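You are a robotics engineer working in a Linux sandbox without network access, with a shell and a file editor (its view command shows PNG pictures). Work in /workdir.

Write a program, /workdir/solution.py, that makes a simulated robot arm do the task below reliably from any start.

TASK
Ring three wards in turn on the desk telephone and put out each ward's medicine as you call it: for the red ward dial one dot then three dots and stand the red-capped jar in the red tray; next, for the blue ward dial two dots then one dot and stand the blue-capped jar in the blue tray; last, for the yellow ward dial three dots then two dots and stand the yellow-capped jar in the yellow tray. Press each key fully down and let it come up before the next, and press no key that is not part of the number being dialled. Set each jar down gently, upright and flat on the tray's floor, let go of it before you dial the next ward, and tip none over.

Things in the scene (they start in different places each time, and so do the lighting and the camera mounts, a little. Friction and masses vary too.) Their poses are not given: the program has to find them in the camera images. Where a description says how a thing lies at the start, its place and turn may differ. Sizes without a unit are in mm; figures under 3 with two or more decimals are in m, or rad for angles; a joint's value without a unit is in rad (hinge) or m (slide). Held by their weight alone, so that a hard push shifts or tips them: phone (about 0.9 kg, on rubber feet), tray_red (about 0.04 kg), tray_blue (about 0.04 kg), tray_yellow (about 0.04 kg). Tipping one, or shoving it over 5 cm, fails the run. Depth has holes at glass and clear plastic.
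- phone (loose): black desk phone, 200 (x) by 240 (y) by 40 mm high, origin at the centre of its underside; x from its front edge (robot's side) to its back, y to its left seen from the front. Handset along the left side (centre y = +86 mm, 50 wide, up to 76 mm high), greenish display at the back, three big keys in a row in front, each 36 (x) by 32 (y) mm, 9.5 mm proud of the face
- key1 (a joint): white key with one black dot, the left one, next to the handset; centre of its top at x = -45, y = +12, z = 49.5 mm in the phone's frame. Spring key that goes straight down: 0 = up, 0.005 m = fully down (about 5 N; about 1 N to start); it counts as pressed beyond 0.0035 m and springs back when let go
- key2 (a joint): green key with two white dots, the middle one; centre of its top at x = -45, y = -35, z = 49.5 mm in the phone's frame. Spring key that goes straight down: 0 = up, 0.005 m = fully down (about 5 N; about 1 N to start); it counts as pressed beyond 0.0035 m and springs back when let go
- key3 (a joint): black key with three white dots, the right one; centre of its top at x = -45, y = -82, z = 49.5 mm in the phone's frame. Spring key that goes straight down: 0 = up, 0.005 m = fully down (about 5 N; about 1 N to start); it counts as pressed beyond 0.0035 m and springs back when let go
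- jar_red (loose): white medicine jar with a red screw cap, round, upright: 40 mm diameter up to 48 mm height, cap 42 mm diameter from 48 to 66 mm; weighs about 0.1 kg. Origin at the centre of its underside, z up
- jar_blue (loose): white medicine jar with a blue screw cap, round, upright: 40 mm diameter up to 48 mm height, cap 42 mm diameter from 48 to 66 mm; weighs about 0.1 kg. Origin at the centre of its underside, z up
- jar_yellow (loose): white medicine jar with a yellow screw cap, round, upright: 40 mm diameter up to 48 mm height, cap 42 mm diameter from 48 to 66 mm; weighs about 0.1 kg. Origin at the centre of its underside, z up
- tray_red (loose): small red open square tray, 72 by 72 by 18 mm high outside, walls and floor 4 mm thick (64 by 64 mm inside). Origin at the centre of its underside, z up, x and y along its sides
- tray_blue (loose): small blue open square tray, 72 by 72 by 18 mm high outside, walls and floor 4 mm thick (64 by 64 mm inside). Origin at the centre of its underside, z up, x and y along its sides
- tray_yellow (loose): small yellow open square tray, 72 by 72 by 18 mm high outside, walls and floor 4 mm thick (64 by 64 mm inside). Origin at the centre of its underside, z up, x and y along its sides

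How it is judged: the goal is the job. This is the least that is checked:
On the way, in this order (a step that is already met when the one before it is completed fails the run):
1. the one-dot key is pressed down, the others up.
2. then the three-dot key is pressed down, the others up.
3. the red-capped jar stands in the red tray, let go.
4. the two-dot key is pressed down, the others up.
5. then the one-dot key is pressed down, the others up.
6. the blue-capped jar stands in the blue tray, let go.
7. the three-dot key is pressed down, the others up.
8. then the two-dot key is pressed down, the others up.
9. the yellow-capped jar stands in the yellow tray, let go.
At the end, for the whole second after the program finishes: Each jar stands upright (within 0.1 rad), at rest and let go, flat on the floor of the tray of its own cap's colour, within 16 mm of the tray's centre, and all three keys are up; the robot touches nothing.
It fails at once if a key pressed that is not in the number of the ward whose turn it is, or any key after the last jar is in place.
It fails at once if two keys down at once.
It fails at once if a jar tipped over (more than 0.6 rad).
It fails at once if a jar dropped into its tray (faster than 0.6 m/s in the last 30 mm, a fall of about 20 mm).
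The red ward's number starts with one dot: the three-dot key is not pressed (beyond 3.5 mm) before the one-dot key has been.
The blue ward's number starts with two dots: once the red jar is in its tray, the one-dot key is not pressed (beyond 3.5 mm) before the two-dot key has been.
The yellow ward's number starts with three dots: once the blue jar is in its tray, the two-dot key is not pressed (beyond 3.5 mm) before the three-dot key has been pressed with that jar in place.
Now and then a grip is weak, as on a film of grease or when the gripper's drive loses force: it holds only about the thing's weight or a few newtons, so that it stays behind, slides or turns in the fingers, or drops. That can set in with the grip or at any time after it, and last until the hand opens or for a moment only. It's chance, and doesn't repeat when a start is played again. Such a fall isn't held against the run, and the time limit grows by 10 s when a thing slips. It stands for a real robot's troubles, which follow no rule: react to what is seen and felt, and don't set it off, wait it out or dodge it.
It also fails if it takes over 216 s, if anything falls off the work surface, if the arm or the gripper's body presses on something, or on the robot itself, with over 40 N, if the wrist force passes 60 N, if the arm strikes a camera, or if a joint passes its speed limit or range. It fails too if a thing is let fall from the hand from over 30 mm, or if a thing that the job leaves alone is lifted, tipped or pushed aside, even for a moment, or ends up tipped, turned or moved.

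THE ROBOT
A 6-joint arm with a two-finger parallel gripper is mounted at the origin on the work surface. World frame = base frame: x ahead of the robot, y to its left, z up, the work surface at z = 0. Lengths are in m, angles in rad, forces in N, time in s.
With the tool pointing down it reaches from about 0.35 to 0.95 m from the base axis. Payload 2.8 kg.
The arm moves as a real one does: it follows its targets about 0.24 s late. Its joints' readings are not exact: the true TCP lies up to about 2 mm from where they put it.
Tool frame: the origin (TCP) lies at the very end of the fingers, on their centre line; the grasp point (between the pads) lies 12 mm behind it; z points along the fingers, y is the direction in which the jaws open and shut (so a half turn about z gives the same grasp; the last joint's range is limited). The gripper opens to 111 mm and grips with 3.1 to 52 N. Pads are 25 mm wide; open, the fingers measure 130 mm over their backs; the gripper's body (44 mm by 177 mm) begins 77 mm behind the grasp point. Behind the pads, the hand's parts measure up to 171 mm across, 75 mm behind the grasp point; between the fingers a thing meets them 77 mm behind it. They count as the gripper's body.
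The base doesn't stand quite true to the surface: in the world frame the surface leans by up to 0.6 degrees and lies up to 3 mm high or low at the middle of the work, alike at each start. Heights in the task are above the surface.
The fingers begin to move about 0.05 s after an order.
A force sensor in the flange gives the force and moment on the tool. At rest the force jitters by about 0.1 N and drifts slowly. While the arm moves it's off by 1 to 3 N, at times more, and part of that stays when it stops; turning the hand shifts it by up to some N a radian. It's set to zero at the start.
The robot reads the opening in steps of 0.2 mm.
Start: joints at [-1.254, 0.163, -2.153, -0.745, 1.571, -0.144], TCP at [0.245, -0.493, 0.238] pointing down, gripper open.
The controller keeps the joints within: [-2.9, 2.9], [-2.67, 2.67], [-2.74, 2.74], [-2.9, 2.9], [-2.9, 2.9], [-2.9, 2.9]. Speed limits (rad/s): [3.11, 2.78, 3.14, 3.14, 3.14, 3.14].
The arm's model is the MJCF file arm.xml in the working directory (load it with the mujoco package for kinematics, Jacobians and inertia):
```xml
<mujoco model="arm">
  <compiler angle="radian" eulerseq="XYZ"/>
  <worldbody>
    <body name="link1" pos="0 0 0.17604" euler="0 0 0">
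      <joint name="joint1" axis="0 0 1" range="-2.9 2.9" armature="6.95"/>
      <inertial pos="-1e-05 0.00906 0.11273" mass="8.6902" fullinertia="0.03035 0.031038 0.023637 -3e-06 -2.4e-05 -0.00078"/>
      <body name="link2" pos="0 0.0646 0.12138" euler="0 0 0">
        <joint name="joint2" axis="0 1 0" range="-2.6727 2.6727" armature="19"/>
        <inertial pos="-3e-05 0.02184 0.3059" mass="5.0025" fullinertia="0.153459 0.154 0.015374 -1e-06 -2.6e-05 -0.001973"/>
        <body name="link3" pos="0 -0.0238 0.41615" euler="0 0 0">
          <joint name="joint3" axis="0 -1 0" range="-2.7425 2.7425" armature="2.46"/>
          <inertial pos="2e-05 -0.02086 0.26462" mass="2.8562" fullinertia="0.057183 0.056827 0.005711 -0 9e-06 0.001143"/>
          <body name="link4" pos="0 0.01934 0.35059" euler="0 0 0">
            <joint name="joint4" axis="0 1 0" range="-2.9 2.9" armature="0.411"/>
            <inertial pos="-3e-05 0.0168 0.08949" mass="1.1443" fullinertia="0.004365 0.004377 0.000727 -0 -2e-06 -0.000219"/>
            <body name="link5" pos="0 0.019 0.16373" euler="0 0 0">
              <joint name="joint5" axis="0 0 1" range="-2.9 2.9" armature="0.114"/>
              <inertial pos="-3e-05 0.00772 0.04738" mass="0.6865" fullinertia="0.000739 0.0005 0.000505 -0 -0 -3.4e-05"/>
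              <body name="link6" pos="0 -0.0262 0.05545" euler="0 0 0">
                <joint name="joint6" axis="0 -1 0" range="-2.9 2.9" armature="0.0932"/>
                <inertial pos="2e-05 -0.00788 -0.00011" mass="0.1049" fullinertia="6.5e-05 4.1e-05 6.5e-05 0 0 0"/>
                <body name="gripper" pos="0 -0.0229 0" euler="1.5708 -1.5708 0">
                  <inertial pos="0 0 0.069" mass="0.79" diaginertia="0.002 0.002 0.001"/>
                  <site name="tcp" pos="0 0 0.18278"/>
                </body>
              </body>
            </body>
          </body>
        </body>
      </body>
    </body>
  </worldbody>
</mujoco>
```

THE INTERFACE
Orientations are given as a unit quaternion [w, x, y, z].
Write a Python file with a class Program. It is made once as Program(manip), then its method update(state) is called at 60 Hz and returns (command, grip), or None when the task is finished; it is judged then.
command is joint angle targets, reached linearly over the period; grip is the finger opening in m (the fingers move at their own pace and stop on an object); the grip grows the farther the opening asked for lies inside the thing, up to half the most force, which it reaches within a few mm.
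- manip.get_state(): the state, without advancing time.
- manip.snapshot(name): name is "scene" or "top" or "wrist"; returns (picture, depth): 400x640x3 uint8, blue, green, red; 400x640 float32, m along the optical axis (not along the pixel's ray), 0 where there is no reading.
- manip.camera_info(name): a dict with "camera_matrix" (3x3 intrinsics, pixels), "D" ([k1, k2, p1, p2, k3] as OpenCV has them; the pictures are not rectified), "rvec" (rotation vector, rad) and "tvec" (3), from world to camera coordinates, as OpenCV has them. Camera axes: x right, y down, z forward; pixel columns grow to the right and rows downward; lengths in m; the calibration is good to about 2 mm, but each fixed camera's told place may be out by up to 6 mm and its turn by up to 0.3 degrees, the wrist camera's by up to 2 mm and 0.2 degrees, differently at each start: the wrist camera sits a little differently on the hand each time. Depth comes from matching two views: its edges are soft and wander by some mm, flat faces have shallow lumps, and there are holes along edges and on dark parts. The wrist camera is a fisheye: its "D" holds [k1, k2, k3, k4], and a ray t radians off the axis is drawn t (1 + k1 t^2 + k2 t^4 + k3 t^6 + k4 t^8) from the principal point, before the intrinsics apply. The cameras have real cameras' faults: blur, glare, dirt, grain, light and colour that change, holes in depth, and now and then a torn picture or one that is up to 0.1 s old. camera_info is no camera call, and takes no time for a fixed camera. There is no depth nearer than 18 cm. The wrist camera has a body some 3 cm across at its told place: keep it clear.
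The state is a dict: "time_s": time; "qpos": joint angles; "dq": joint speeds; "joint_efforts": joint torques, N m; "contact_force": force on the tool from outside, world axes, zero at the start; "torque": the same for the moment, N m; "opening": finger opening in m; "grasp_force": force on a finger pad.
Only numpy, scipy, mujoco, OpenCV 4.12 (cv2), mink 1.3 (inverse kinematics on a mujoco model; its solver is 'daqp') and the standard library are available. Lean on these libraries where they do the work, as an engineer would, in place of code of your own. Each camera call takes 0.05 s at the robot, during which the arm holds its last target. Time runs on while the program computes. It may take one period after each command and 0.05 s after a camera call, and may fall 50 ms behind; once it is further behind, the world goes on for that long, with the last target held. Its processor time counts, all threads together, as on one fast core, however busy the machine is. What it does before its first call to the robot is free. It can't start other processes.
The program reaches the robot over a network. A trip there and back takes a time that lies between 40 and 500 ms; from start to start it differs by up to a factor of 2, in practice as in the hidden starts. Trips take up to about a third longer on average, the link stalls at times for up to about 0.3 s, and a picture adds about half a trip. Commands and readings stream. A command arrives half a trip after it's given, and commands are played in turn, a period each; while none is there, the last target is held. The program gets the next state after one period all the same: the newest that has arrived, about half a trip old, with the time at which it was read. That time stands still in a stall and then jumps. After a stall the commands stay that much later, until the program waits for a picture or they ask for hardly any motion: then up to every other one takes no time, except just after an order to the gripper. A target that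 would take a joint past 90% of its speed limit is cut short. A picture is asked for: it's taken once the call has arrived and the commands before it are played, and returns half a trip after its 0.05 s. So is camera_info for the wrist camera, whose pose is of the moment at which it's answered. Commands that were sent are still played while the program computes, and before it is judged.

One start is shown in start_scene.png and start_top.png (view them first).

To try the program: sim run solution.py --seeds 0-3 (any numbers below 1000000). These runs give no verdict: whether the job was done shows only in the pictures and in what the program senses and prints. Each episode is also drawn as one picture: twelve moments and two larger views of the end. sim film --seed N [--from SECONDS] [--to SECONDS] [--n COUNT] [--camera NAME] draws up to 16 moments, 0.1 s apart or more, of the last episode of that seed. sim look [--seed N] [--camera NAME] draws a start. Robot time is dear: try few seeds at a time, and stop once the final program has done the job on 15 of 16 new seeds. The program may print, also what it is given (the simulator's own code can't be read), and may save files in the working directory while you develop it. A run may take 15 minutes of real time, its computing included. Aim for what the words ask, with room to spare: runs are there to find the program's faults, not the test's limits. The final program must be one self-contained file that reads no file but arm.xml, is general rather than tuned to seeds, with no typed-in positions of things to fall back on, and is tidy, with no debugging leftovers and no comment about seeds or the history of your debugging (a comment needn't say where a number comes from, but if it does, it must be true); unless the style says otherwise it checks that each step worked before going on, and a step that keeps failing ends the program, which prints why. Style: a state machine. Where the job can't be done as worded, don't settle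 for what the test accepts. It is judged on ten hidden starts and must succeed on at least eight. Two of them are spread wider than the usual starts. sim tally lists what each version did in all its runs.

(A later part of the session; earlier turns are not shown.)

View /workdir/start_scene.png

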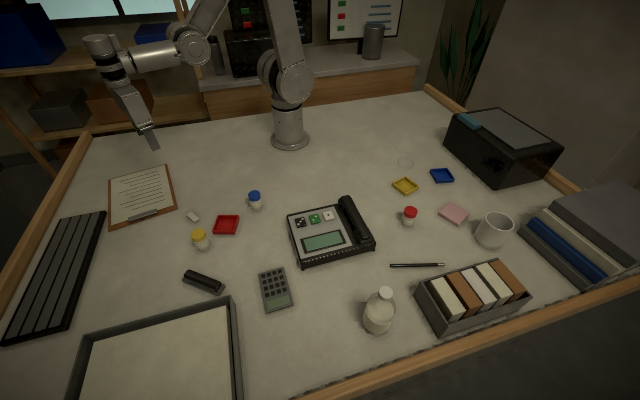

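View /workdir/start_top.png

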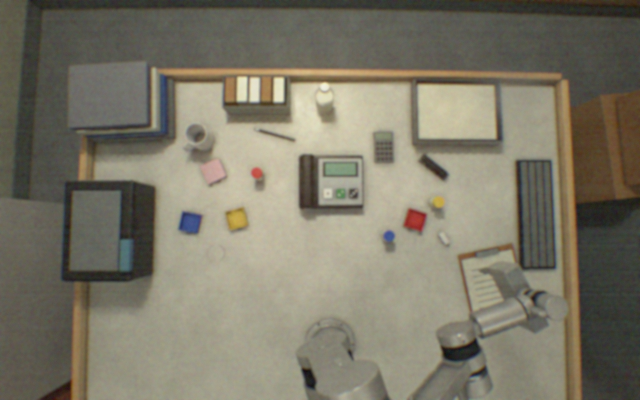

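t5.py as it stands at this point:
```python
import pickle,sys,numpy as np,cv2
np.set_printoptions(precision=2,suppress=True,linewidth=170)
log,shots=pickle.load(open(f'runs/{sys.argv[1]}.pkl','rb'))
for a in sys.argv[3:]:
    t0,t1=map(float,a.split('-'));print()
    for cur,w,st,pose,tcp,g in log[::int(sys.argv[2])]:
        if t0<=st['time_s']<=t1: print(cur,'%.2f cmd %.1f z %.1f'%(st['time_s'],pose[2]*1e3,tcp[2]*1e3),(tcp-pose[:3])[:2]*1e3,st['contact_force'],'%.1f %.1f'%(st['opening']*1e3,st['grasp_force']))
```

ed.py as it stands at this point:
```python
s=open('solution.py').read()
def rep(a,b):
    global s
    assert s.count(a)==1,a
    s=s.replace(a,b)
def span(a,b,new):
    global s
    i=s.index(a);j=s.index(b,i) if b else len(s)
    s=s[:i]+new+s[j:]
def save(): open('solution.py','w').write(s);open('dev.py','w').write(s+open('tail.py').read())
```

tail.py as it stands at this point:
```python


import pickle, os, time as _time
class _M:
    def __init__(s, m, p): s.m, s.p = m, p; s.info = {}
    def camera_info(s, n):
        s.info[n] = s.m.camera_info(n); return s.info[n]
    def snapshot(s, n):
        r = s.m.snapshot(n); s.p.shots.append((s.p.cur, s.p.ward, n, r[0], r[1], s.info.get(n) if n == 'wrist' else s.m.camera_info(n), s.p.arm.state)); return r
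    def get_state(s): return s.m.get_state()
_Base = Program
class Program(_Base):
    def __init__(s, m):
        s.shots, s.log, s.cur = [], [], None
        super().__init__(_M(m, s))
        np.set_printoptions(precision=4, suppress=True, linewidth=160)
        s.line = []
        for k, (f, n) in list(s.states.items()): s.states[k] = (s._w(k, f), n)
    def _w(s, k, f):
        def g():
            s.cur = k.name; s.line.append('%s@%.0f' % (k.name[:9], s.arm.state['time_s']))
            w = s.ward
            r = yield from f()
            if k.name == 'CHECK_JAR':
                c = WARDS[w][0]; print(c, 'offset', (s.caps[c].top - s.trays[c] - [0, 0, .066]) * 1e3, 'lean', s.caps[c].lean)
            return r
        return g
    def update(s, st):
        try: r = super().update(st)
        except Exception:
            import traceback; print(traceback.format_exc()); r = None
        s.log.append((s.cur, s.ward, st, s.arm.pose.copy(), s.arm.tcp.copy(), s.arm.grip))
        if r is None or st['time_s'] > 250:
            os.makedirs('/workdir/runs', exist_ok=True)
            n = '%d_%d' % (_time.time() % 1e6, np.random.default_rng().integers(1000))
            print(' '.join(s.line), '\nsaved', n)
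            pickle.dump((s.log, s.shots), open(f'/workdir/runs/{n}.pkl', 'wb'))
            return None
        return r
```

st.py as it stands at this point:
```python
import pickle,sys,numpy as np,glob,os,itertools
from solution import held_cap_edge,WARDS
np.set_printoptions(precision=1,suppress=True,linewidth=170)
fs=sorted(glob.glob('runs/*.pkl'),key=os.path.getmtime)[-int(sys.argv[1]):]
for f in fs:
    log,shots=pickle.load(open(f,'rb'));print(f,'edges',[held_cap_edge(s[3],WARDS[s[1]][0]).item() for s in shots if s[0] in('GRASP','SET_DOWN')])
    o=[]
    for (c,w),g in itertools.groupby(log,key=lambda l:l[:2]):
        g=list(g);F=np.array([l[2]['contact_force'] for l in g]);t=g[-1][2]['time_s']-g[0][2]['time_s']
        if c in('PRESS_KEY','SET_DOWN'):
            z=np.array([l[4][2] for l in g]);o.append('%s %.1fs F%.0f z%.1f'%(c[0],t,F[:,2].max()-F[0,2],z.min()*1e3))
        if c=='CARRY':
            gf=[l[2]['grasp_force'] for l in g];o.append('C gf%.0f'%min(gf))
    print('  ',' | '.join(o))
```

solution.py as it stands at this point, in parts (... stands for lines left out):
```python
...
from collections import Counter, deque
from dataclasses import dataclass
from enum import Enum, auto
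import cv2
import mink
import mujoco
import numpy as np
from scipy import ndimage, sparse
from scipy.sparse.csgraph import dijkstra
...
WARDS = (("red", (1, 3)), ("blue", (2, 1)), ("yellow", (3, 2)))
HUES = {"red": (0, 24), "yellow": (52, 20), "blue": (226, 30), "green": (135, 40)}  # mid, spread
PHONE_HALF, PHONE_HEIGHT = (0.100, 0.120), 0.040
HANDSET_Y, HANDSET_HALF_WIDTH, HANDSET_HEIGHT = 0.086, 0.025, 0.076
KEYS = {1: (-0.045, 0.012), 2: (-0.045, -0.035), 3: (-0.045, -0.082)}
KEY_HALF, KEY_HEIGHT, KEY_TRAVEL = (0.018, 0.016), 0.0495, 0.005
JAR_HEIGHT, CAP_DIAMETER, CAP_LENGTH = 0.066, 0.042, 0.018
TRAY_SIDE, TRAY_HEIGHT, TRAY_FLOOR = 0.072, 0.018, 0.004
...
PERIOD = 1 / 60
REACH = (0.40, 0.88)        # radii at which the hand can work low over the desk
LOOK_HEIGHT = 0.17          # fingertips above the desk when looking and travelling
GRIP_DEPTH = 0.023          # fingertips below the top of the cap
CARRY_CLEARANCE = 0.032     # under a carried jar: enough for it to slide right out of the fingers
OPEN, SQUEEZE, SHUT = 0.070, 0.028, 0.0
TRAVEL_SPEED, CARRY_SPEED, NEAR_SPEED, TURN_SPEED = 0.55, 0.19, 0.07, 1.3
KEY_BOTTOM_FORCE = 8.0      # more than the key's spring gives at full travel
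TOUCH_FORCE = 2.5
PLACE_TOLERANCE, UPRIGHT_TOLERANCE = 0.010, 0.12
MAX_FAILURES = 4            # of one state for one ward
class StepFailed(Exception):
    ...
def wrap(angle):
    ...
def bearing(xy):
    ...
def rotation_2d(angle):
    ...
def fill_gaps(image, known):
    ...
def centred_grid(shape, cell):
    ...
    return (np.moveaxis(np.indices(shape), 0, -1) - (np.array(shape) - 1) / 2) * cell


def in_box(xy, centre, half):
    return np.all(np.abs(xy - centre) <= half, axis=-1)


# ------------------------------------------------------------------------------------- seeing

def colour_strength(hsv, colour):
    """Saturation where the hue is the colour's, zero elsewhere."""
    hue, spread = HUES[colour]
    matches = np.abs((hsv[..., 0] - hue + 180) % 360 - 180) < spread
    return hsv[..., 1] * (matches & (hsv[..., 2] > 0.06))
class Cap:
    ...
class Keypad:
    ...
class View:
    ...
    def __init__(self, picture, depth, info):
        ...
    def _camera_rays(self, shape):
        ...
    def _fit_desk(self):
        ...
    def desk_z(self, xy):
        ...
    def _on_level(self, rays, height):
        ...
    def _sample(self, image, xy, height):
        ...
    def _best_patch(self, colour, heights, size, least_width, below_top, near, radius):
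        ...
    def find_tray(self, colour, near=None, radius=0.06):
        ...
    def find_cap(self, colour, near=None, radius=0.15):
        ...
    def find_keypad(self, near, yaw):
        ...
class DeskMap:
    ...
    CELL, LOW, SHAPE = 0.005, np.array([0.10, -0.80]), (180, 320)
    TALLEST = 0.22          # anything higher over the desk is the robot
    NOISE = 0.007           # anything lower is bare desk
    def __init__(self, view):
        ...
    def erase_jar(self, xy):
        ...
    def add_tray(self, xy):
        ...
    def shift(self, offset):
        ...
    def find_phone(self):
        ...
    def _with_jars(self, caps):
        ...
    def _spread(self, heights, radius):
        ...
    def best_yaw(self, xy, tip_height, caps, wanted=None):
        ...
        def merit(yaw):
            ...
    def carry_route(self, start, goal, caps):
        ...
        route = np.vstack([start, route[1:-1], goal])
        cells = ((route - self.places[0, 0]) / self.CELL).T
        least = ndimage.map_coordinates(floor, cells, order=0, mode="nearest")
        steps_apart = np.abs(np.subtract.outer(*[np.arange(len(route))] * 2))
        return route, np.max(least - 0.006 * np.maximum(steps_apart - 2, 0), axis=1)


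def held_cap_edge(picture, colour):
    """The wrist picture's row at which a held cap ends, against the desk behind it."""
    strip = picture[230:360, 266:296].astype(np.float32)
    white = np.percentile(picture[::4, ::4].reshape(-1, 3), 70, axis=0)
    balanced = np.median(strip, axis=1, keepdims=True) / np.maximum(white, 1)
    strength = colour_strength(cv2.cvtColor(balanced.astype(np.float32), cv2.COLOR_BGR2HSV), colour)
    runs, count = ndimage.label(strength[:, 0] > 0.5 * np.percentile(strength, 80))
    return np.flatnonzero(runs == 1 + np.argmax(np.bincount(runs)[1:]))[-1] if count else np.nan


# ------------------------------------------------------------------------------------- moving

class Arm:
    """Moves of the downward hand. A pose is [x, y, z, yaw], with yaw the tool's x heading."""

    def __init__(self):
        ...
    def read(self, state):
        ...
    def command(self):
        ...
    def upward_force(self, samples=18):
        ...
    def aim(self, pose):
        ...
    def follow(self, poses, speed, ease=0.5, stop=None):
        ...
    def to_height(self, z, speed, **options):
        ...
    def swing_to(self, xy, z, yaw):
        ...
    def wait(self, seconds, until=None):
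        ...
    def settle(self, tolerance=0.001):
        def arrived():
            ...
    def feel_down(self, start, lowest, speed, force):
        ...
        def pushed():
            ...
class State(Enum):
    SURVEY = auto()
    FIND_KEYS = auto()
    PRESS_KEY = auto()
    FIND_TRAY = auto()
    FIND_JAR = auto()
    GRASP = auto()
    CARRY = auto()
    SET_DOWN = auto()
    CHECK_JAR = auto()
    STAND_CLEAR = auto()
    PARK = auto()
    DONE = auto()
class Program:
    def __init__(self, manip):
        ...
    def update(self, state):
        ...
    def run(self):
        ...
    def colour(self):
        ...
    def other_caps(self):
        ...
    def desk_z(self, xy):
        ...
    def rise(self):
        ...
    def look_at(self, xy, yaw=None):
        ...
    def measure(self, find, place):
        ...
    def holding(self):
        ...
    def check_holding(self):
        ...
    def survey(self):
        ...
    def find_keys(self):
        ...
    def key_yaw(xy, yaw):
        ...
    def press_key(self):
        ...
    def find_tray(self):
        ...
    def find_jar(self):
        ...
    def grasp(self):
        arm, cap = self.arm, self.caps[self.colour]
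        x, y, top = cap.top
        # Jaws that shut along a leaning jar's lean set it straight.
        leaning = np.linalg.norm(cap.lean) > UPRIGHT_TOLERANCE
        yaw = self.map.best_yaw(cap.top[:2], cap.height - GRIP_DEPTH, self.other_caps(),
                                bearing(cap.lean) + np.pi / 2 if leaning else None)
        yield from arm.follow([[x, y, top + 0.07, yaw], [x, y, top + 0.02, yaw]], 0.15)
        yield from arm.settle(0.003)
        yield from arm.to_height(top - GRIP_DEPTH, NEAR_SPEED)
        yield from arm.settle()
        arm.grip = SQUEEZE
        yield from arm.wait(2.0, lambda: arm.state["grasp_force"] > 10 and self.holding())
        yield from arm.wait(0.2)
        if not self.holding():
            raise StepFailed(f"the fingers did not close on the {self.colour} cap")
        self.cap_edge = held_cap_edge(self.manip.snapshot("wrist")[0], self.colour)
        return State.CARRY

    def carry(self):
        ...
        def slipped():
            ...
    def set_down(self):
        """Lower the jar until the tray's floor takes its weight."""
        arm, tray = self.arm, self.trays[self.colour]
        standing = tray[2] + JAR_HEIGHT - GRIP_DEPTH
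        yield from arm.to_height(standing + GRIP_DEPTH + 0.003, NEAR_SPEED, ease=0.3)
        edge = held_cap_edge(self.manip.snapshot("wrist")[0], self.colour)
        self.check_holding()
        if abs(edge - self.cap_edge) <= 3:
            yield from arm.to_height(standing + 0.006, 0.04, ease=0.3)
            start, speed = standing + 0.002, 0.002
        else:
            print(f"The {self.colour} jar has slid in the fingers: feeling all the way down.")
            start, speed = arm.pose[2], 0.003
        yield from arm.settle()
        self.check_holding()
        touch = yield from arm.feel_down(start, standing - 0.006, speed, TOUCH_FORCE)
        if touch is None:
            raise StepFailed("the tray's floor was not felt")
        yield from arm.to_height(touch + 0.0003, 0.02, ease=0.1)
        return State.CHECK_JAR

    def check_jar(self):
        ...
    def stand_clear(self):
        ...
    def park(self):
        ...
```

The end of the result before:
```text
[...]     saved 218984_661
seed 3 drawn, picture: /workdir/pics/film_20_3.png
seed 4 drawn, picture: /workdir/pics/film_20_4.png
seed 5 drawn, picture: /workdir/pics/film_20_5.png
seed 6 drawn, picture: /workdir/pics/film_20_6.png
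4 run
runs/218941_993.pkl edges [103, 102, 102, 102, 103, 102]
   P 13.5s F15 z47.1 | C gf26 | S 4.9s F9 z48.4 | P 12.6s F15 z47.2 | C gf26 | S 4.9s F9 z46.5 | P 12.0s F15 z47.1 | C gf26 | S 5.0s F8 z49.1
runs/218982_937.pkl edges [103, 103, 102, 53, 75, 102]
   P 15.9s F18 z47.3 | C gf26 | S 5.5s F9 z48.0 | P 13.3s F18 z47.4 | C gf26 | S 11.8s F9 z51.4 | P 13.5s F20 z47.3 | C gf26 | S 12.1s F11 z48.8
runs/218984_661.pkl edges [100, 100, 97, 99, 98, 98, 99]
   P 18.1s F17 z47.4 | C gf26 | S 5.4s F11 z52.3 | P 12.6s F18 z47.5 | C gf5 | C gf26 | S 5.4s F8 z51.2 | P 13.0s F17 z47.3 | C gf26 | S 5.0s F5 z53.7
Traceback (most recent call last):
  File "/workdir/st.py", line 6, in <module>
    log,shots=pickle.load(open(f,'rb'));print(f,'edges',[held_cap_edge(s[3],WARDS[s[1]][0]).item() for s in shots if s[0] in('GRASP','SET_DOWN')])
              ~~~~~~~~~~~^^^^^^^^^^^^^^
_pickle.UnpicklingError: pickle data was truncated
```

```bash
cd /workdir; ls -la runs; rm runs/218985_318.pkl; sed -i 's/r\[0\], r\[1\], s.info/r[0], r[1].astype(np.float16), s.info/' tail.py; python3 t5.py 218984_661 4 77.3-80
python3 -c "
import pickle,cv2,numpy as np
log,sh=pickle.load(open('runs/218982_937.pkl','rb'))
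ims=[s[3] for s in sh if s[0] in('GRASP','SET_DOWN')][2:]
log,sh=pickle.load(open('runs/218984_661.pkl','rb'))
ims+=[s[3] for s in sh if s[1]==2 and s[0] in('GRASP','SET_DOWN','CHECK_JAR')]
cv2.imwrite('m.png',np.vstack([np.hstack(ims[i:i+2]) for i in (0,2,4,6)]))"; sim film --seed 3 --from 112.5 --to 115.5 --n 12 --camera wrist
```

View /workdir/m.png

```text
total 303408
drwxr-xr-x 2 agent agent     4096 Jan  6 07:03 .
drwxr-xr-x 5 agent agent     4096 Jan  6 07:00 ..
-rw-r--r-- 1 agent agent 59883287 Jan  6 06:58 218694_392.pkl
-rw-r--r-- 1 agent agent 58825860 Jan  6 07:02 218941_993.pkl
-rw-r--r-- 1 agent agent 59799983 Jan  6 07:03 218982_937.pkl
-rw-r--r-- 1 agent agent 65057231 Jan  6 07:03 218984_661.pkl
-rw-r--r-- 1 agent agent 67108864 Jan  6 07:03 218985_318.pkl

GRASP 77.34 cmd 50.8 z 50.8 [-0.54  0.17] [-6.62 -4.04  0.26] 47.7 0.0
GRASP 77.41 cmd 50.8 z 50.8 [-0.49  0.11] [-6.74 -3.86  0.99] 41.2 26.0
GRASP 77.47 cmd 50.8 z 50.8 [-0.49  0.12] [-6.75 -3.78  1.12] 41.2 26.0
GRASP 77.53 cmd 50.8 z 50.7 [-0.49  0.11] [-6.41 -4.02  0.99] 41.2 26.0
CARRY 77.95 cmd 50.8 z 50.7 [-0.5   0.12] [-6.65 -3.63  0.67] 41.6 8.4
CARRY 78.01 cmd 50.8 z 50.7 [-0.5  0.1] [-6.7  -3.67  0.66] 41.6 8.4
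CARRY 78.09 cmd 51.1 z 50.7 [-0.5   0.12] [-6.55 -3.62  0.77] 41.6 8.4
CARRY 78.16 cmd 52.0 z 50.7 [-0.5   0.11] [-6.37 -3.86  0.57] 41.6 8.4
CARRY 78.22 cmd 54.0 z 50.7 [-0.5  0.1] [-6.64 -3.98  0.79] 41.6 8.4
CARRY 78.27 cmd 57.3 z 50.7 [-0.49  0.12] [-6.46 -3.83  0.66] 41.6 8.4
CARRY 78.34 cmd 61.4 z 50.7 [-0.5   0.11] [-6.57 -3.62  0.55] 41.6 8.4
CARRY 78.43 cmd 66.0 z 50.7 [-0.5   0.11] [-6.47 -3.82  0.48] 41.6 8.4
CARRY 78.50 cmd 70.6 z 50.7 [-0.49  0.11] [-6.43 -3.64  0.82] 41.6 8.4
CARRY 78.55 cmd 75.3 z 50.7 [-0.49  0.1 ] [-6.63 -3.57  0.5 ] 41.6 8.4
CARRY 78.63 cmd 79.9 z 51.0 [-0.62  0.01] [-6.54 -3.69 -0.66] 41.6 8.4
CARRY 78.69 cmd 84.1 z 52.0 [-1.16 -0.34] [-7.12 -4.07 -1.41] 41.6 8.4
CARRY 78.77 cmd 87.4 z 56.0 [-1.03 -0.26] [-6.89 -3.73 -1.12] 41.6 8.4
CARRY 78.83 cmd 89.5 z 60.5 [-0.6   0.04] [-7.02 -3.85 -0.53] 41.4 8.4
CARRY 78.89 cmd 90.5 z 65.8 [-0.17  0.33] [-7.52 -5.06 -1.21] 41.2 8.4
FIND_JAR 78.97 cmd 90.7 z 71.7 [0.14 0.54] [-6.07 -4.48 -0.07] 34.0 0.0
FIND_JAR 79.03 cmd 90.7 z 75.7 [0.08 0.51] [-5.85 -3.29 -0.28] 29.8 0.0
FIND_JAR 79.08 cmd 91.4 z 79.2 [-0.08  0.39] [-6.44 -3.73 -0.69] 28.5 0.0
FIND_JAR 79.14 cmd 94.0 z 82.4 [-0.23  0.24] [-7.05 -3.41 -0.38] 28.2 0.0
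FIND_JAR 79.22 cmd 99.8 z 85.5 [-0.16 -0.25] [-7.5  -3.54 -0.23] 28.0 0.0
FIND_JAR 79.28 cmd 108.4 z 87.4 [-0.24 -0.55] [-7.18 -3.93  0.02] 30.7 0.0
FIND_JAR 79.37 cmd 118.2 z 88.5 [-0.52 -0.82] [-7.46 -3.86 -0.41] 39.4 0.0
FIND_JAR 79.42 cmd 128.2 z 88.9 [-0.78 -0.99] [-6.9  -3.88 -0.37] 46.4 0.0
FIND_JAR 79.50 cmd 138.2 z 89.4 [-1.26 -1.31] [-7.29 -4.44 -1.36] 55.6 0.0
FIND_JAR 79.57 cmd 148.2 z 91.5 [-1.16 -1.27] [-7.27 -3.65 -0.35] 63.7 0.0
FIND_JAR 79.62 cmd 157.9 z 94.5 [-1.04 -1.17] [-7.41 -3.9  -0.33] 67.7 0.0
FIND_JAR 79.70 cmd 166.0 z 102.3 [-0.67 -0.91] [-7.89 -2.96 -0.01] 69.6 0.0
FIND_JAR 79.77 cmd 171.2 z 110.7 [-0.23 -0.61] [-7.28 -2.76 -0.36] 69.9 0.0
FIND_JAR 79.83 cmd 173.3 z 119.8 [ 0.14 -0.36] [-7.03 -4.38  0.04] 69.9 0.0
FIND_JAR 79.90 cmd 173.7 z 129.3 [ 0.37 -0.2 ] [-6.43 -3.7  -1.1 ] 69.9 0.0
FIND_JAR 79.96 cmd 173.7 z 137.7 [ 0.52 -0.11] [-6.85 -4.14 -0.02] 69.9 0.0
picture: /workdir/pics/part_0_3.png
```

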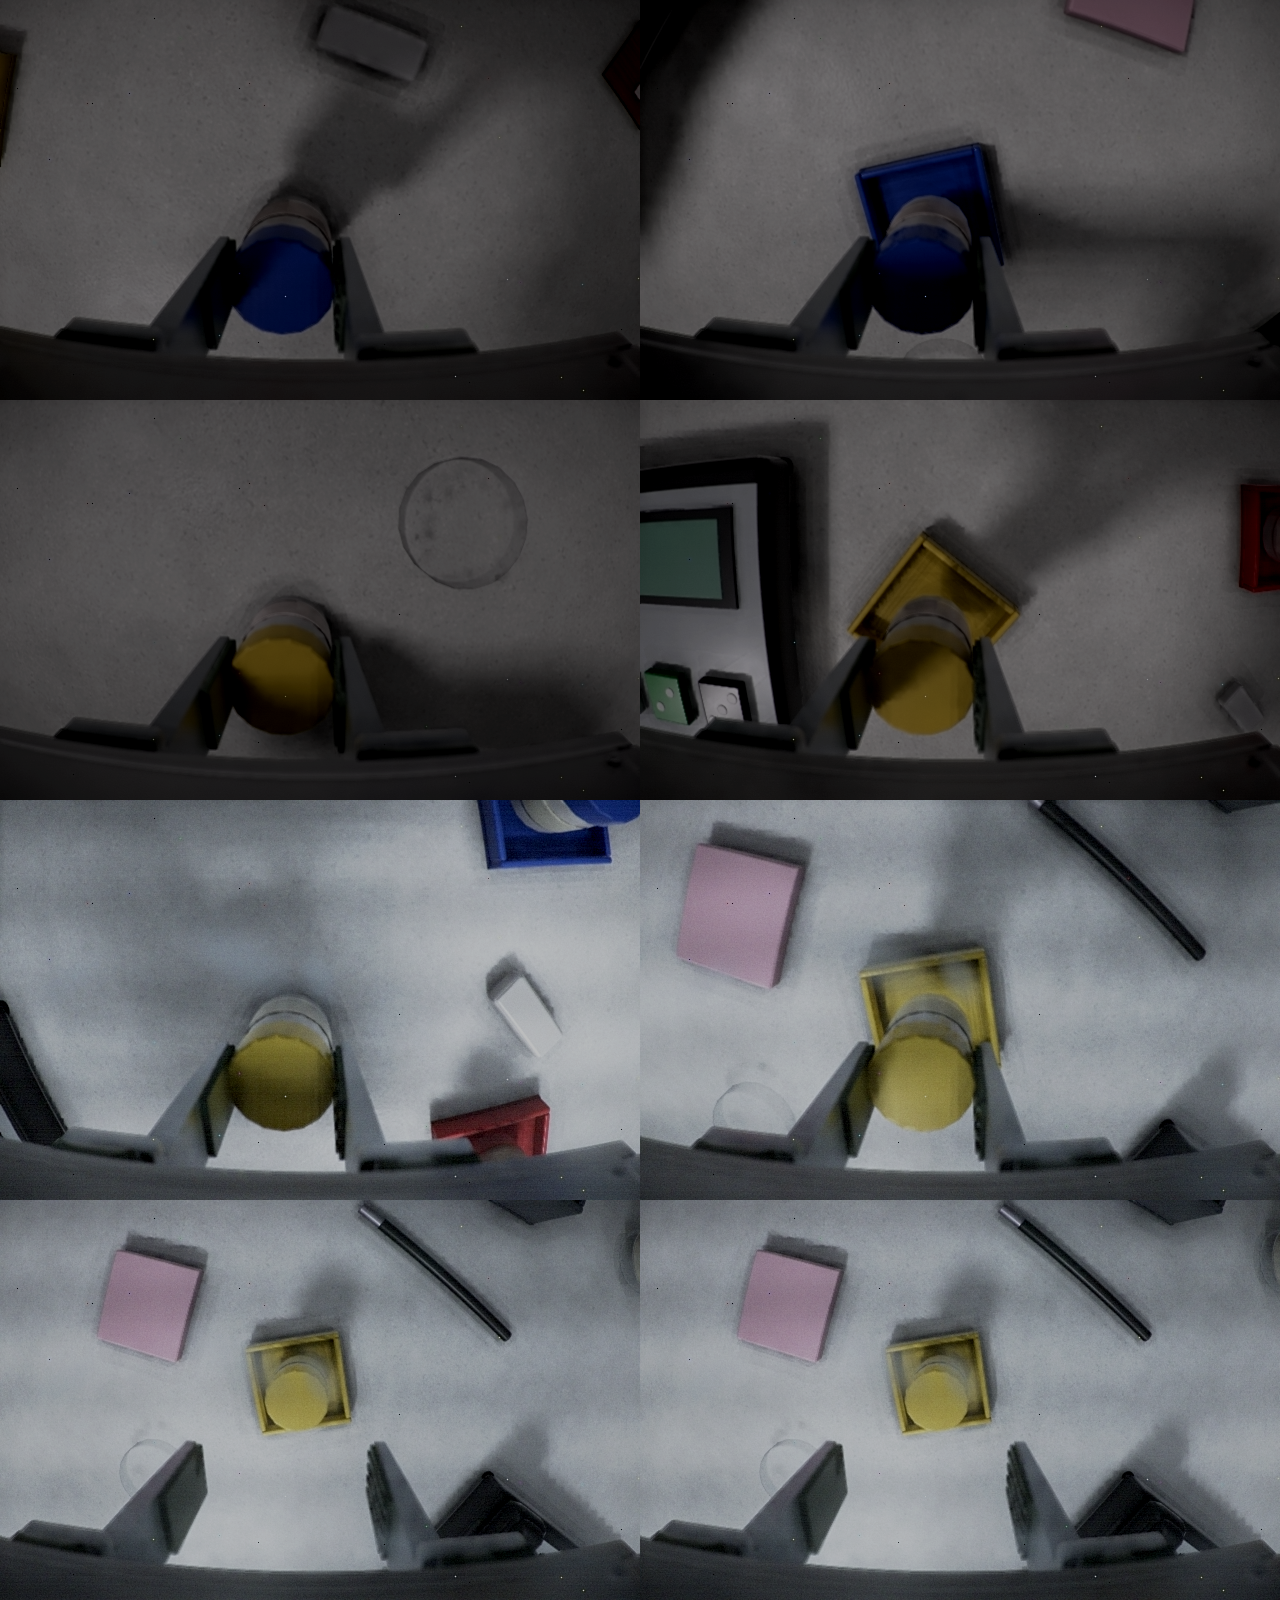

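```bash
cd /workdir; cat > t6.py <<'E'
from solution import *
import pickle,glob,sys
np.set_printoptions(precision=1,suppress=True,linewidth=170)
def rim(v,xy):
    places=xy+centred_grid((111,111),.001)
    h=v._sample(v.height,places,TRAY_HEIGHT)
    tall=ndimage.binary_dilation(h>.026,iterations=4)
    rel=np.clip(h,.004,.018);rel[tall]=.004
    off=centred_grid((91,91),.001)
    off=centred_grid((111,111),.001)
    rel=np.pad(rel,12,constant_values=.004)
    best=[]
    for t in np.radians(np.arange(0,90,3)):
        l=off@rotation_2d(t);T=(in_box(l,0,.037)&~in_box(l,0,.031)).astype(np.float32)
        _,s,_,(c,r)=cv2.minMaxLoc(cv2.matchTemplate(rel,T,cv2.TM_CCOEFF_NORMED));best.append((s,r-12,c-12))
    return max(best)
for f in sorted(glob.glob('runs/*.pkl')):
    log,shots=pickle.load(open(f,'rb'));print(f);last=None
    for cur,w,n,im,dp,info,st in shots:
        if cur in('FIND_TRAY','FIND_JAR','CHECK_JAR') and (cur,w)!=last:
            last=(cur,w)
            v=View(im,dp.astype(np.float32),info);c=WARDS[w][0];xy=[l[4] for l in log if l[2]['time_s']<=st['time_s']][-1][:2];o=[]
            if cur!='FIND_JAR':
                t=v.find_tray(c,xy);o+=['tray',(t[:2]-xy)*1e3,'rim diff %.2f %d %d'%rim(v,t[:2])]
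            if cur!='FIND_TRAY':
                k=v.find_cap(c,xy);m=(np.linalg.norm(v.points[...,:2]-k.top[:2],axis=-1)<.04)
                near=np.linalg.norm(v._on_level(v.rays.reshape(-1,3),k.height)-k.top[:2],axis=1).reshape(400,640)<.035
                m=near&(v.height>k.height-.006);p=v._on_level(v.rays[m],k.height)
                o+=['cap',(k.top[:2]-xy)*1e3,'depth diff',(p.mean(0)-k.top[:2])*1e3]
            print('  ',cur,c,*o)
E
python3 t6.py
```

```text
runs/218694_392.pkl
   FIND_TRAY red tray [-7.2 -6.2] rim diff 0.80 2 -2
   FIND_JAR red cap [-7.8  2. ] depth diff [2. 1.]
   CHECK_JAR red tray [-0.4  0.1] rim diff 0.75 1 -2 cap [ 0.4 -2.3] depth diff [ 1.1 -0.7]
   FIND_TRAY blue tray [-6.2 -1.7] rim diff 0.84 2 -1
   FIND_JAR blue cap [-5.9  0. ] depth diff [2.  0.7]
   CHECK_JAR blue tray [0.2 0.1] rim diff 0.73 1 -1 cap [ 0.9 -2.1] depth diff [1.4 0.1]
   FIND_TRAY yellow tray [-9.  -3.5] rim diff 0.81 2 -2
   FIND_JAR yellow cap [-8.8  0.2] depth diff [1.7 1.3]
   CHECK_JAR yellow tray [ 0.6 -2. ] rim diff 0.72 1 0 cap [ 1.  -2.3] depth diff [ 0.7 -0.4]
runs/218941_993.pkl
   FIND_TRAY red tray [0.1 2.5] rim diff 0.87 3 0
   FIND_JAR red cap [0.6 2.1] depth diff [1.8 0.7]
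   CHECK_JAR red tray [2.1 0.5] rim diff 0.77 1 0 cap [2.  1.9] depth diff [ 0.9 -0.6]
   FIND_TRAY blue tray [5.4 2.7] rim diff 0.85 1 -1
   FIND_JAR blue cap [5.5 3.7] depth diff [ 1.9 -1.6]
   CHECK_JAR blue tray [ 0.1 -0.7] rim diff 0.72 0 -1 cap [ 2.6 -0.6] depth diff [ 0.3 -1.2]
   FIND_TRAY yellow tray [0.3 2.4] rim diff 0.86 2 1
   FIND_JAR yellow cap [ 7.  -0.9] depth diff [ 1.4 -1.1]
   CHECK_JAR yellow tray [1.4 0.7] rim diff 0.78 1 1 cap [2.1 0.5] depth diff [0.7 1.2]
runs/218982_937.pkl
   FIND_TRAY red tray [ 4.8 -5.8] rim diff 0.82 0 0
   FIND_JAR red cap [2.6 1.5] depth diff [1.7 0.6]
   CHECK_JAR red tray [ 0.7 -0.8] rim diff 0.71 -1 0 cap [ 0.2 -1.9] depth diff [ 1.7 -0.8]
   FIND_TRAY blue tray [1.3 1. ] rim diff 0.80 1 2
   FIND_JAR blue cap [ 4.1 -3.3] depth diff [ 1.1 -1.2]
   CHECK_JAR blue tray [1.1 1. ] rim diff 0.75 -1 1 cap [2.5 2.1] depth diff [1.2 0.4]
   FIND_TRAY yellow tray [ 3.8 -3.3] rim diff 0.81 1 0
   FIND_JAR yellow cap [1.6 1.7] depth diff [1.4 1.7]
   CHECK_JAR yellow tray [ 1.7 -1.3] rim diff 0.71 0 1 cap [ 2.5 -1.7] depth diff [ 1.7 -0.4]
runs/218984_661.pkl
   FIND_TRAY red tray [-3.5  0.1] rim diff 0.81 3 -2
   FIND_JAR red cap [0.2 4.9] depth diff [ 5.4 -1.3]
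   CHECK_JAR red tray [ 1.5 -1.6] rim diff 0.70 0 -1 cap [2.3 2.7] depth diff [ 0.1 -6.2]
   FIND_TRAY blue tray [-0.2  3.7] rim diff 0.81 1 -2
   FIND_JAR blue cap [-1.1  0.6] depth diff [5.7 1.4]
   CHECK_JAR blue tray [ 0.4 -0.7] rim diff 0.72 1 0 cap [1.1 2.2] depth diff [ 1.7 -5.6]
   FIND_TRAY yellow tray [3.4 3.9] rim diff 0.79 1 1
   FIND_JAR yellow cap [-2.1  2.6] depth diff [ 2.5 -3.2]
   CHECK_JAR yellow tray [ 2.4 -4.3] rim diff 0.74 -2 5 cap [-1.4  1.4] depth diff [ 5.4 -0.2]
```

```bash
cd /workdir; python3 -c "from ed import *; save()"; cat solution.py > probe2.py; cat >> probe2.py <<'E'

_B=Program
class Program(_B):
    def survey(self):
        self.dialled=2
        return (yield from super().survey())
    def check_jar(self):
        a=self.arm
        yield from a.to_height(a.pose[2]+.003,.02,ease=.2)
        for g in (.036,.038,.039,.040,.0405,.041,.039):
            a.grip=g; yield from a.wait(.6); print(g,a.state['opening'],a.state['grasp_force'])
        rest=a.upward_force();i=0
        for _ in a.to_height(a.pose[2]-.009,.003,ease=.1,stop=lambda:a.upward_force(3)-rest>35):
            i+=1
            if i%12==0: print(round(a.tcp[2]*1e3,1),round(a.upward_force(3)-rest,1),a.state['grasp_force'])
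            yield
        return State.DONE
E
sim run probe2.py --seeds 12
```

```text
seed 12: ran (34.34 s, 0.22 s of it while the program computed)
  peaks (forces smoothed over 0.04 s; joint_speed as a share of its limit): {'wrist_N': 32.3, 'joint_speed': 0.29}
  printed:
    The red jar has slid in the fingers: feeling all the way down.
    0.036 0.041216 25.996246933937073
    0.038 0.041216 25.996494591236115
    0.039 0.041216 25.99641054868698
    0.04 0.041216 25.996230840682983
    0.0405 0.041216 25.99613606929779
    0.041 0.0414 17.50134766101837
    0.039 0.041216 25.99618434906006
    50.3 -0.1 25.99618434906006
    50.3 -0.1 25.99608153104782
    50.3 -0.1 25.99627912044525
    50.3 -0.2 25.996358692646027
    50.3 -0.2 25.996254980564117
    50.3 0.0 25.9962460398674
    50.3 -0.1 25.99620670080185
    50.3 0.0 25.996120870113373
    50.3 -0.2 25.996193289756775
    50.3 0.0 25.99623531103134
    50.3 -0.2 25.99628359079361
    50.3 6.3 25.992909371852875
    50.2 9.2 25.99151909351349
    50.2 12.9 25.989137291908264
    50.2 12.3 25.988528430461884
    All three wards are rung and their jars stand in their trays.
seed 12 drawn, picture: /workdir/pics/film_21_12.png
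1 run
```

```bash
cd /workdir; python3 - <<'E'
from ed import *
span('def held_cap_edge','# ----------','''def held_cap_edge(picture):
    """The wrist picture's row at which a held cap's colour ends, against the desk behind it."""
    white = np.percentile(picture[::4, ::4].reshape(-1, 3), 70, axis=0)
    strip = picture[250:350, 266:296].mean(axis=1) / np.maximum(white, 1)
    saturation = np.ptp(strip, axis=1) / (strip.max(axis=1) + 0.02)
    return np.argmin(ndimage.gaussian_filter1d(saturation, 1.5, order=1))


''')
rep('held_cap_edge(self.manip.snapshot("wrist")[0], self.colour)\n        return','held_cap_edge(self.manip.snapshot("wrist")[0])\n        return')
rep('held_cap_edge(self.manip.snapshot("wrist")[0], self.colour)','held_cap_edge(self.manip.snapshot("wrist")[0])')
save()
E
sed -i 's/held_cap_edge(s\[3\],WARDS\[s\[1\]\]\[0\])/held_cap_edge(s[3])/' st.py; python3 st.py 4 | grep edges
(cat solution.py; sed -n '/^_B=Program/,$p' probe2.py | sed 's/(.036,.038,.039,.040,.0405,.041,.039)/(.028,)/; s/a.pose\[2\]-.009/a.pose[2]-.012/'; cat tail.py) > probe3.py; sim run probe3.py --seeds 12 | tail -5;  python3 st.py 1; f=$(ls -t runs | head -1); python3 t5.py ${f%.pkl} 8 10-60 | tail -75
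```

```text
runs/218694_392.pkl edges [84, 84, 83, 84, 84, 84]
runs/218941_993.pkl edges [84, 83, 82, 82, 83, 84]
runs/218982_937.pkl edges [84, 84, 82, 82, 84, 84]
runs/218984_661.pkl edges [81, 80, 78, 80, 79, 78, 80]
    All three wards are rung and their jars stand in their trays.
    SURVEY@0 FIND_TRAY@0 FIND_JAR@3 GRASP@5 CARRY@10 SET_DOWN@13 CHECK_JAR@18 
    saved 219226_823
seed 12 drawn, picture: /workdir/pics/film_22_12.png
1 run
runs/219226_823.pkl edges [85, 85]
   C gf26 | S 5.0s F7 z50.3
CARRY 12.64 cmd 97.0 z 101.4 [-16.19  -3.68] [-0.07 -0.6  -1.67] 41.2 26.0
CARRY 12.80 cmd 97.0 z 100.3 [-5.34 -2.77] [-0.48 -0.97 -0.8 ] 41.2 26.0
CARRY 12.88 cmd 97.0 z 99.4 [-3.17 -1.91] [-0.05 -0.4  -0.64] 41.2 26.0
SET_DOWN 13.07 cmd 97.0 z 98.0 [-0.8  -0.58] [-0.05 -0.4  -1.26] 41.2 26.0
SET_DOWN 13.19 cmd 94.8 z 97.6 [-0.3  -0.27] [-0.3  -0.73 -0.8 ] 41.2 26.0
SET_DOWN 13.32 cmd 86.5 z 97.3 [-0.11 -0.13] [-0.62 -0.24 -1.04] 41.2 26.0
SET_DOWN 13.47 cmd 78.6 z 96.8 [-0.11 -0.  ] [-0.78 -0.5  -0.86] 41.2 26.0
SET_DOWN 13.60 cmd 77.0 z 93.0 [-1.12  0.46] [ 0.4  -0.89 -1.31] 41.2 26.0
SET_DOWN 14.03 cmd 77.0 z 78.5 [ 0.76 -0.32] [-0.   -0.95 -0.54] 41.2 26.0
SET_DOWN 14.18 cmd 75.3 z 78.8 [ 1.28 -0.53] [ 0.02 -0.83 -0.47] 41.2 26.0
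SET_DOWN 14.31 cmd 70.3 z 78.6 [ 1.38 -0.57] [-0.01 -0.86 -0.38] 41.2 26.0
SET_DOWN 14.42 cmd 65.0 z 78.3 [ 1.41 -0.6 ] [-0.21 -0.89 -0.44] 41.2 26.0
SET_DOWN 14.57 cmd 59.8 z 76.0 [ 0.71 -0.3 ] [-0.13 -0.55 -1.  ] 41.2 26.0
SET_DOWN 14.71 cmd 57.1 z 71.7 [ 0.33 -0.13] [ 0.69 -0.67 -0.94] 41.2 26.0
SET_DOWN 14.85 cmd 57.0 z 66.1 [ 0.03 -0.01] [-0.1  -1.06 -0.28] 41.2 26.0
SET_DOWN 14.97 cmd 57.0 z 61.4 [-0.14  0.05] [-0.09 -1.59 -1.19] 41.2 26.0
SET_DOWN 15.11 cmd 57.0 z 58.3 [-0.26  0.11] [ 0.04 -1.26 -1.01] 41.2 26.0
SET_DOWN 15.25 cmd 57.0 z 57.6 [-0.07  0.02] [-0.36 -1.29 -1.45] 41.2 26.0
SET_DOWN 15.37 cmd 57.0 z 57.5 [ 0.05 -0.01] [-0.12 -1.37 -1.18] 41.2 26.0
SET_DOWN 15.52 cmd 57.0 z 57.3 [ 0.04 -0.01] [-0.22 -1.16 -1.21] 41.2 26.0
SET_DOWN 15.64 cmd 55.6 z 57.1 [-0. -0.] [-0.24 -1.1  -0.97] 41.2 26.0
SET_DOWN 15.78 cmd 53.4 z 57.0 [-0.02  0.01] [-0.18 -0.61 -1.04] 41.2 26.0
SET_DOWN 15.91 cmd 53.0 z 56.9 [ 0.02 -0.01] [-0.49 -0.75 -1.21] 41.2 26.0
SET_DOWN 16.04 cmd 53.0 z 55.8 [ 0.01 -0.  ] [-0.25 -0.91 -0.68] 41.2 26.0
SET_DOWN 16.17 cmd 52.7 z 54.1 [-0.19  0.08] [-0.01 -0.69 -0.55] 41.2 26.0
SET_DOWN 16.32 cmd 52.5 z 53.0 [-0.28  0.12] [ 0.42 -0.92 -0.45] 41.2 26.0
SET_DOWN 16.44 cmd 52.2 z 53.0 [-0.17  0.08] [ 0.49 -1.09 -0.29] 41.2 26.0
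SET_DOWN 16.57 cmd 51.9 z 52.8 [-0.14  0.06] [ 0.32 -0.63 -0.43] 41.2 26.0
SET_DOWN 16.71 cmd 51.7 z 52.4 [-0.18  0.08] [ 0.25 -1.37 -0.19] 41.2 26.0
SET_DOWN 16.84 cmd 51.4 z 52.1 [-0.22  0.07] [ 0.31 -1.03 -0.35] 41.2 26.0
SET_DOWN 16.98 cmd 51.1 z 51.8 [-0.22  0.09] [ 0.36 -1.02 -0.27] 41.2 26.0
SET_DOWN 17.11 cmd 50.9 z 51.5 [-0.24  0.09] [ 0.33 -1.18 -0.51] 41.2 26.0
SET_DOWN 17.23 cmd 50.6 z 51.3 [-0.25  0.09] [ 0.5  -1.16 -0.79] 41.2 26.0
SET_DOWN 17.38 cmd 50.3 z 51.0 [-0.26  0.1 ] [ 0.06 -0.77 -0.61] 41.2 26.0
SET_DOWN 17.51 cmd 50.1 z 50.7 [-0.28  0.11] [ 0.13 -1.1  -0.69] 41.2 26.0
SET_DOWN 17.63 cmd 49.8 z 50.4 [-0.29  0.11] [ 0.3  -1.13 -0.79] 41.2 26.0
SET_DOWN 17.77 cmd 49.5 z 50.3 [-0.16  0.07] [-0.36 -1.09  1.48] 41.2 26.0
SET_DOWN 17.92 cmd 50.4 z 50.3 [-0.04  0.02] [-1.06 -0.76  4.34] 41.2 26.0
CHECK_JAR 18.04 cmd 50.6 z 50.3 [ 0.08 -0.03] [-2.   -0.45  7.21] 41.2 26.0
CHECK_JAR 18.17 cmd 51.6 z 50.3 [ 0.15 -0.06] [-1.85 -0.23  7.94] 41.2 26.0
CHECK_JAR 18.30 cmd 53.6 z 50.3 [ 0.15 -0.06] [-1.82 -0.29  7.81] 41.2 26.0
CHECK_JAR 18.43 cmd 53.6 z 50.3 [ 0.15 -0.05] [-2.24 -0.38  8.02] 41.2 26.0
CHECK_JAR 18.56 cmd 53.6 z 50.3 [ 0.16 -0.06] [-2.01 -0.48  7.68] 41.2 26.0
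CHECK_JAR 18.71 cmd 53.6 z 50.3 [ 0.15 -0.06] [-2.01 -0.36  7.74] 41.2 26.0
CHECK_JAR 18.82 cmd 53.6 z 50.3 [ 0.15 -0.06] [-1.95 -0.25  7.78] 41.2 26.0
CHECK_JAR 18.97 cmd 53.6 z 50.3 [ 0.15 -0.06] [-2.   -0.35  7.93] 41.2 26.0
CHECK_JAR 19.08 cmd 53.6 z 50.3 [ 0.16 -0.05] [-2.17 -0.22  7.8 ] 41.2 26.0
CHECK_JAR 19.24 cmd 53.2 z 50.3 [ 0.15 -0.06] [-2.02 -0.21  7.69] 41.2 26.0
CHECK_JAR 19.38 cmd 52.8 z 50.3 [ 0.15 -0.05] [-1.87 -0.36  7.81] 41.2 26.0
CHECK_JAR 19.52 cmd 52.4 z 50.3 [ 0.14 -0.06] [-2.08 -0.55  7.79] 41.2 26.0
CHECK_JAR 19.63 cmd 52.0 z 50.3 [ 0.15 -0.07] [-2.23 -0.33  7.98] 41.2 26.0
CHECK_JAR 19.76 cmd 51.6 z 50.3 [ 0.15 -0.06] [-1.94 -0.4   7.95] 41.2 26.0
CHECK_JAR 19.89 cmd 51.2 z 50.3 [ 0.15 -0.07] [-1.68 -0.35  7.72] 41.2 26.0
CHECK_JAR 20.02 cmd 50.8 z 50.3 [ 0.16 -0.06] [-1.94 -0.25  7.66] 41.2 26.0
CHECK_JAR 20.18 cmd 50.4 z 50.3 [ 0.16 -0.05] [-2.05 -0.27  7.67] 41.2 26.0
CHECK_JAR 20.31 cmd 50.0 z 50.3 [ 0.14 -0.07] [-1.88 -0.39  7.73] 41.2 26.0
CHECK_JAR 20.45 cmd 49.6 z 50.3 [ 0.15 -0.07] [-2.01 -0.26  7.96] 41.2 26.0
CHECK_JAR 20.57 cmd 49.2 z 50.3 [ 0.16 -0.06] [-1.89 -0.21  7.84] 41.2 26.0
CHECK_JAR 20.71 cmd 48.8 z 50.3 [ 0.16 -0.05] [-1.91  0.03  7.75] 41.2 26.0
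CHECK_JAR 20.84 cmd 48.4 z 50.3 [ 0.15 -0.06] [-1.87 -0.14  7.9 ] 41.2 26.0
CHECK_JAR 20.98 cmd 48.0 z 50.3 [ 0.15 -0.06] [-1.98 -0.4   8.32] 41.2 26.0
CHECK_JAR 21.07 cmd 47.6 z 50.2 [ 0.51 -0.21] [-2.75  0.08 12.81] 41.2 26.0
CHECK_JAR 21.24 cmd 47.2 z 50.2 [ 0.81 -0.32] [-3.12  0.14 15.46] 41.2 26.0
CHECK_JAR 21.38 cmd 46.8 z 50.2 [ 0.99 -0.41] [-3.71  0.51 18.21] 41.2 26.0
CHECK_JAR 21.51 cmd 46.4 z 50.2 [ 1.22 -0.49] [-3.9   0.78 20.73] 41.2 26.0
CHECK_JAR 21.64 cmd 46.0 z 50.2 [ 1.43 -0.58] [-4.59  0.6  23.63] 41.2 26.0
CHECK_JAR 21.77 cmd 45.6 z 50.1 [ 1.63 -0.66] [-5.22  0.92 26.16] 41.2 26.0
CHECK_JAR 21.90 cmd 45.2 z 50.1 [ 1.83 -0.74] [-5.54  1.19 28.31] 41.2 26.0
CHECK_JAR 22.04 cmd 44.8 z 50.1 [ 2.04 -0.82] [-6.03  1.46 31.04] 41.2 26.0
CHECK_JAR 22.18 cmd 44.4 z 50.1 [ 2.25 -0.91] [-6.37  1.96 33.87] 41.2 26.0
CHECK_JAR 22.29 cmd 44.0 z 50.1 [ 2.43 -0.99] [-6.9   1.94 35.84] 41.2 26.0
CHECK_JAR 22.44 cmd 43.6 z 50.0 [ 2.65 -1.08] [-7.45  2.64 38.91] 41.2 26.0
CHECK_JAR 22.56 cmd 43.2 z 50.0 [ 3.05 -1.23] [-7.53  1.73 39.61] 41.2 26.0
CHECK_JAR 22.70 cmd 42.8 z 50.0 [ 3.4  -1.39] [-7.71  2.32 40.15] 41.2 26.0
CHECK_JAR 22.84 cmd 42.4 z 50.0 [ 3.64 -1.47] [-8.43  2.34 43.16] 41.2 26.0
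```

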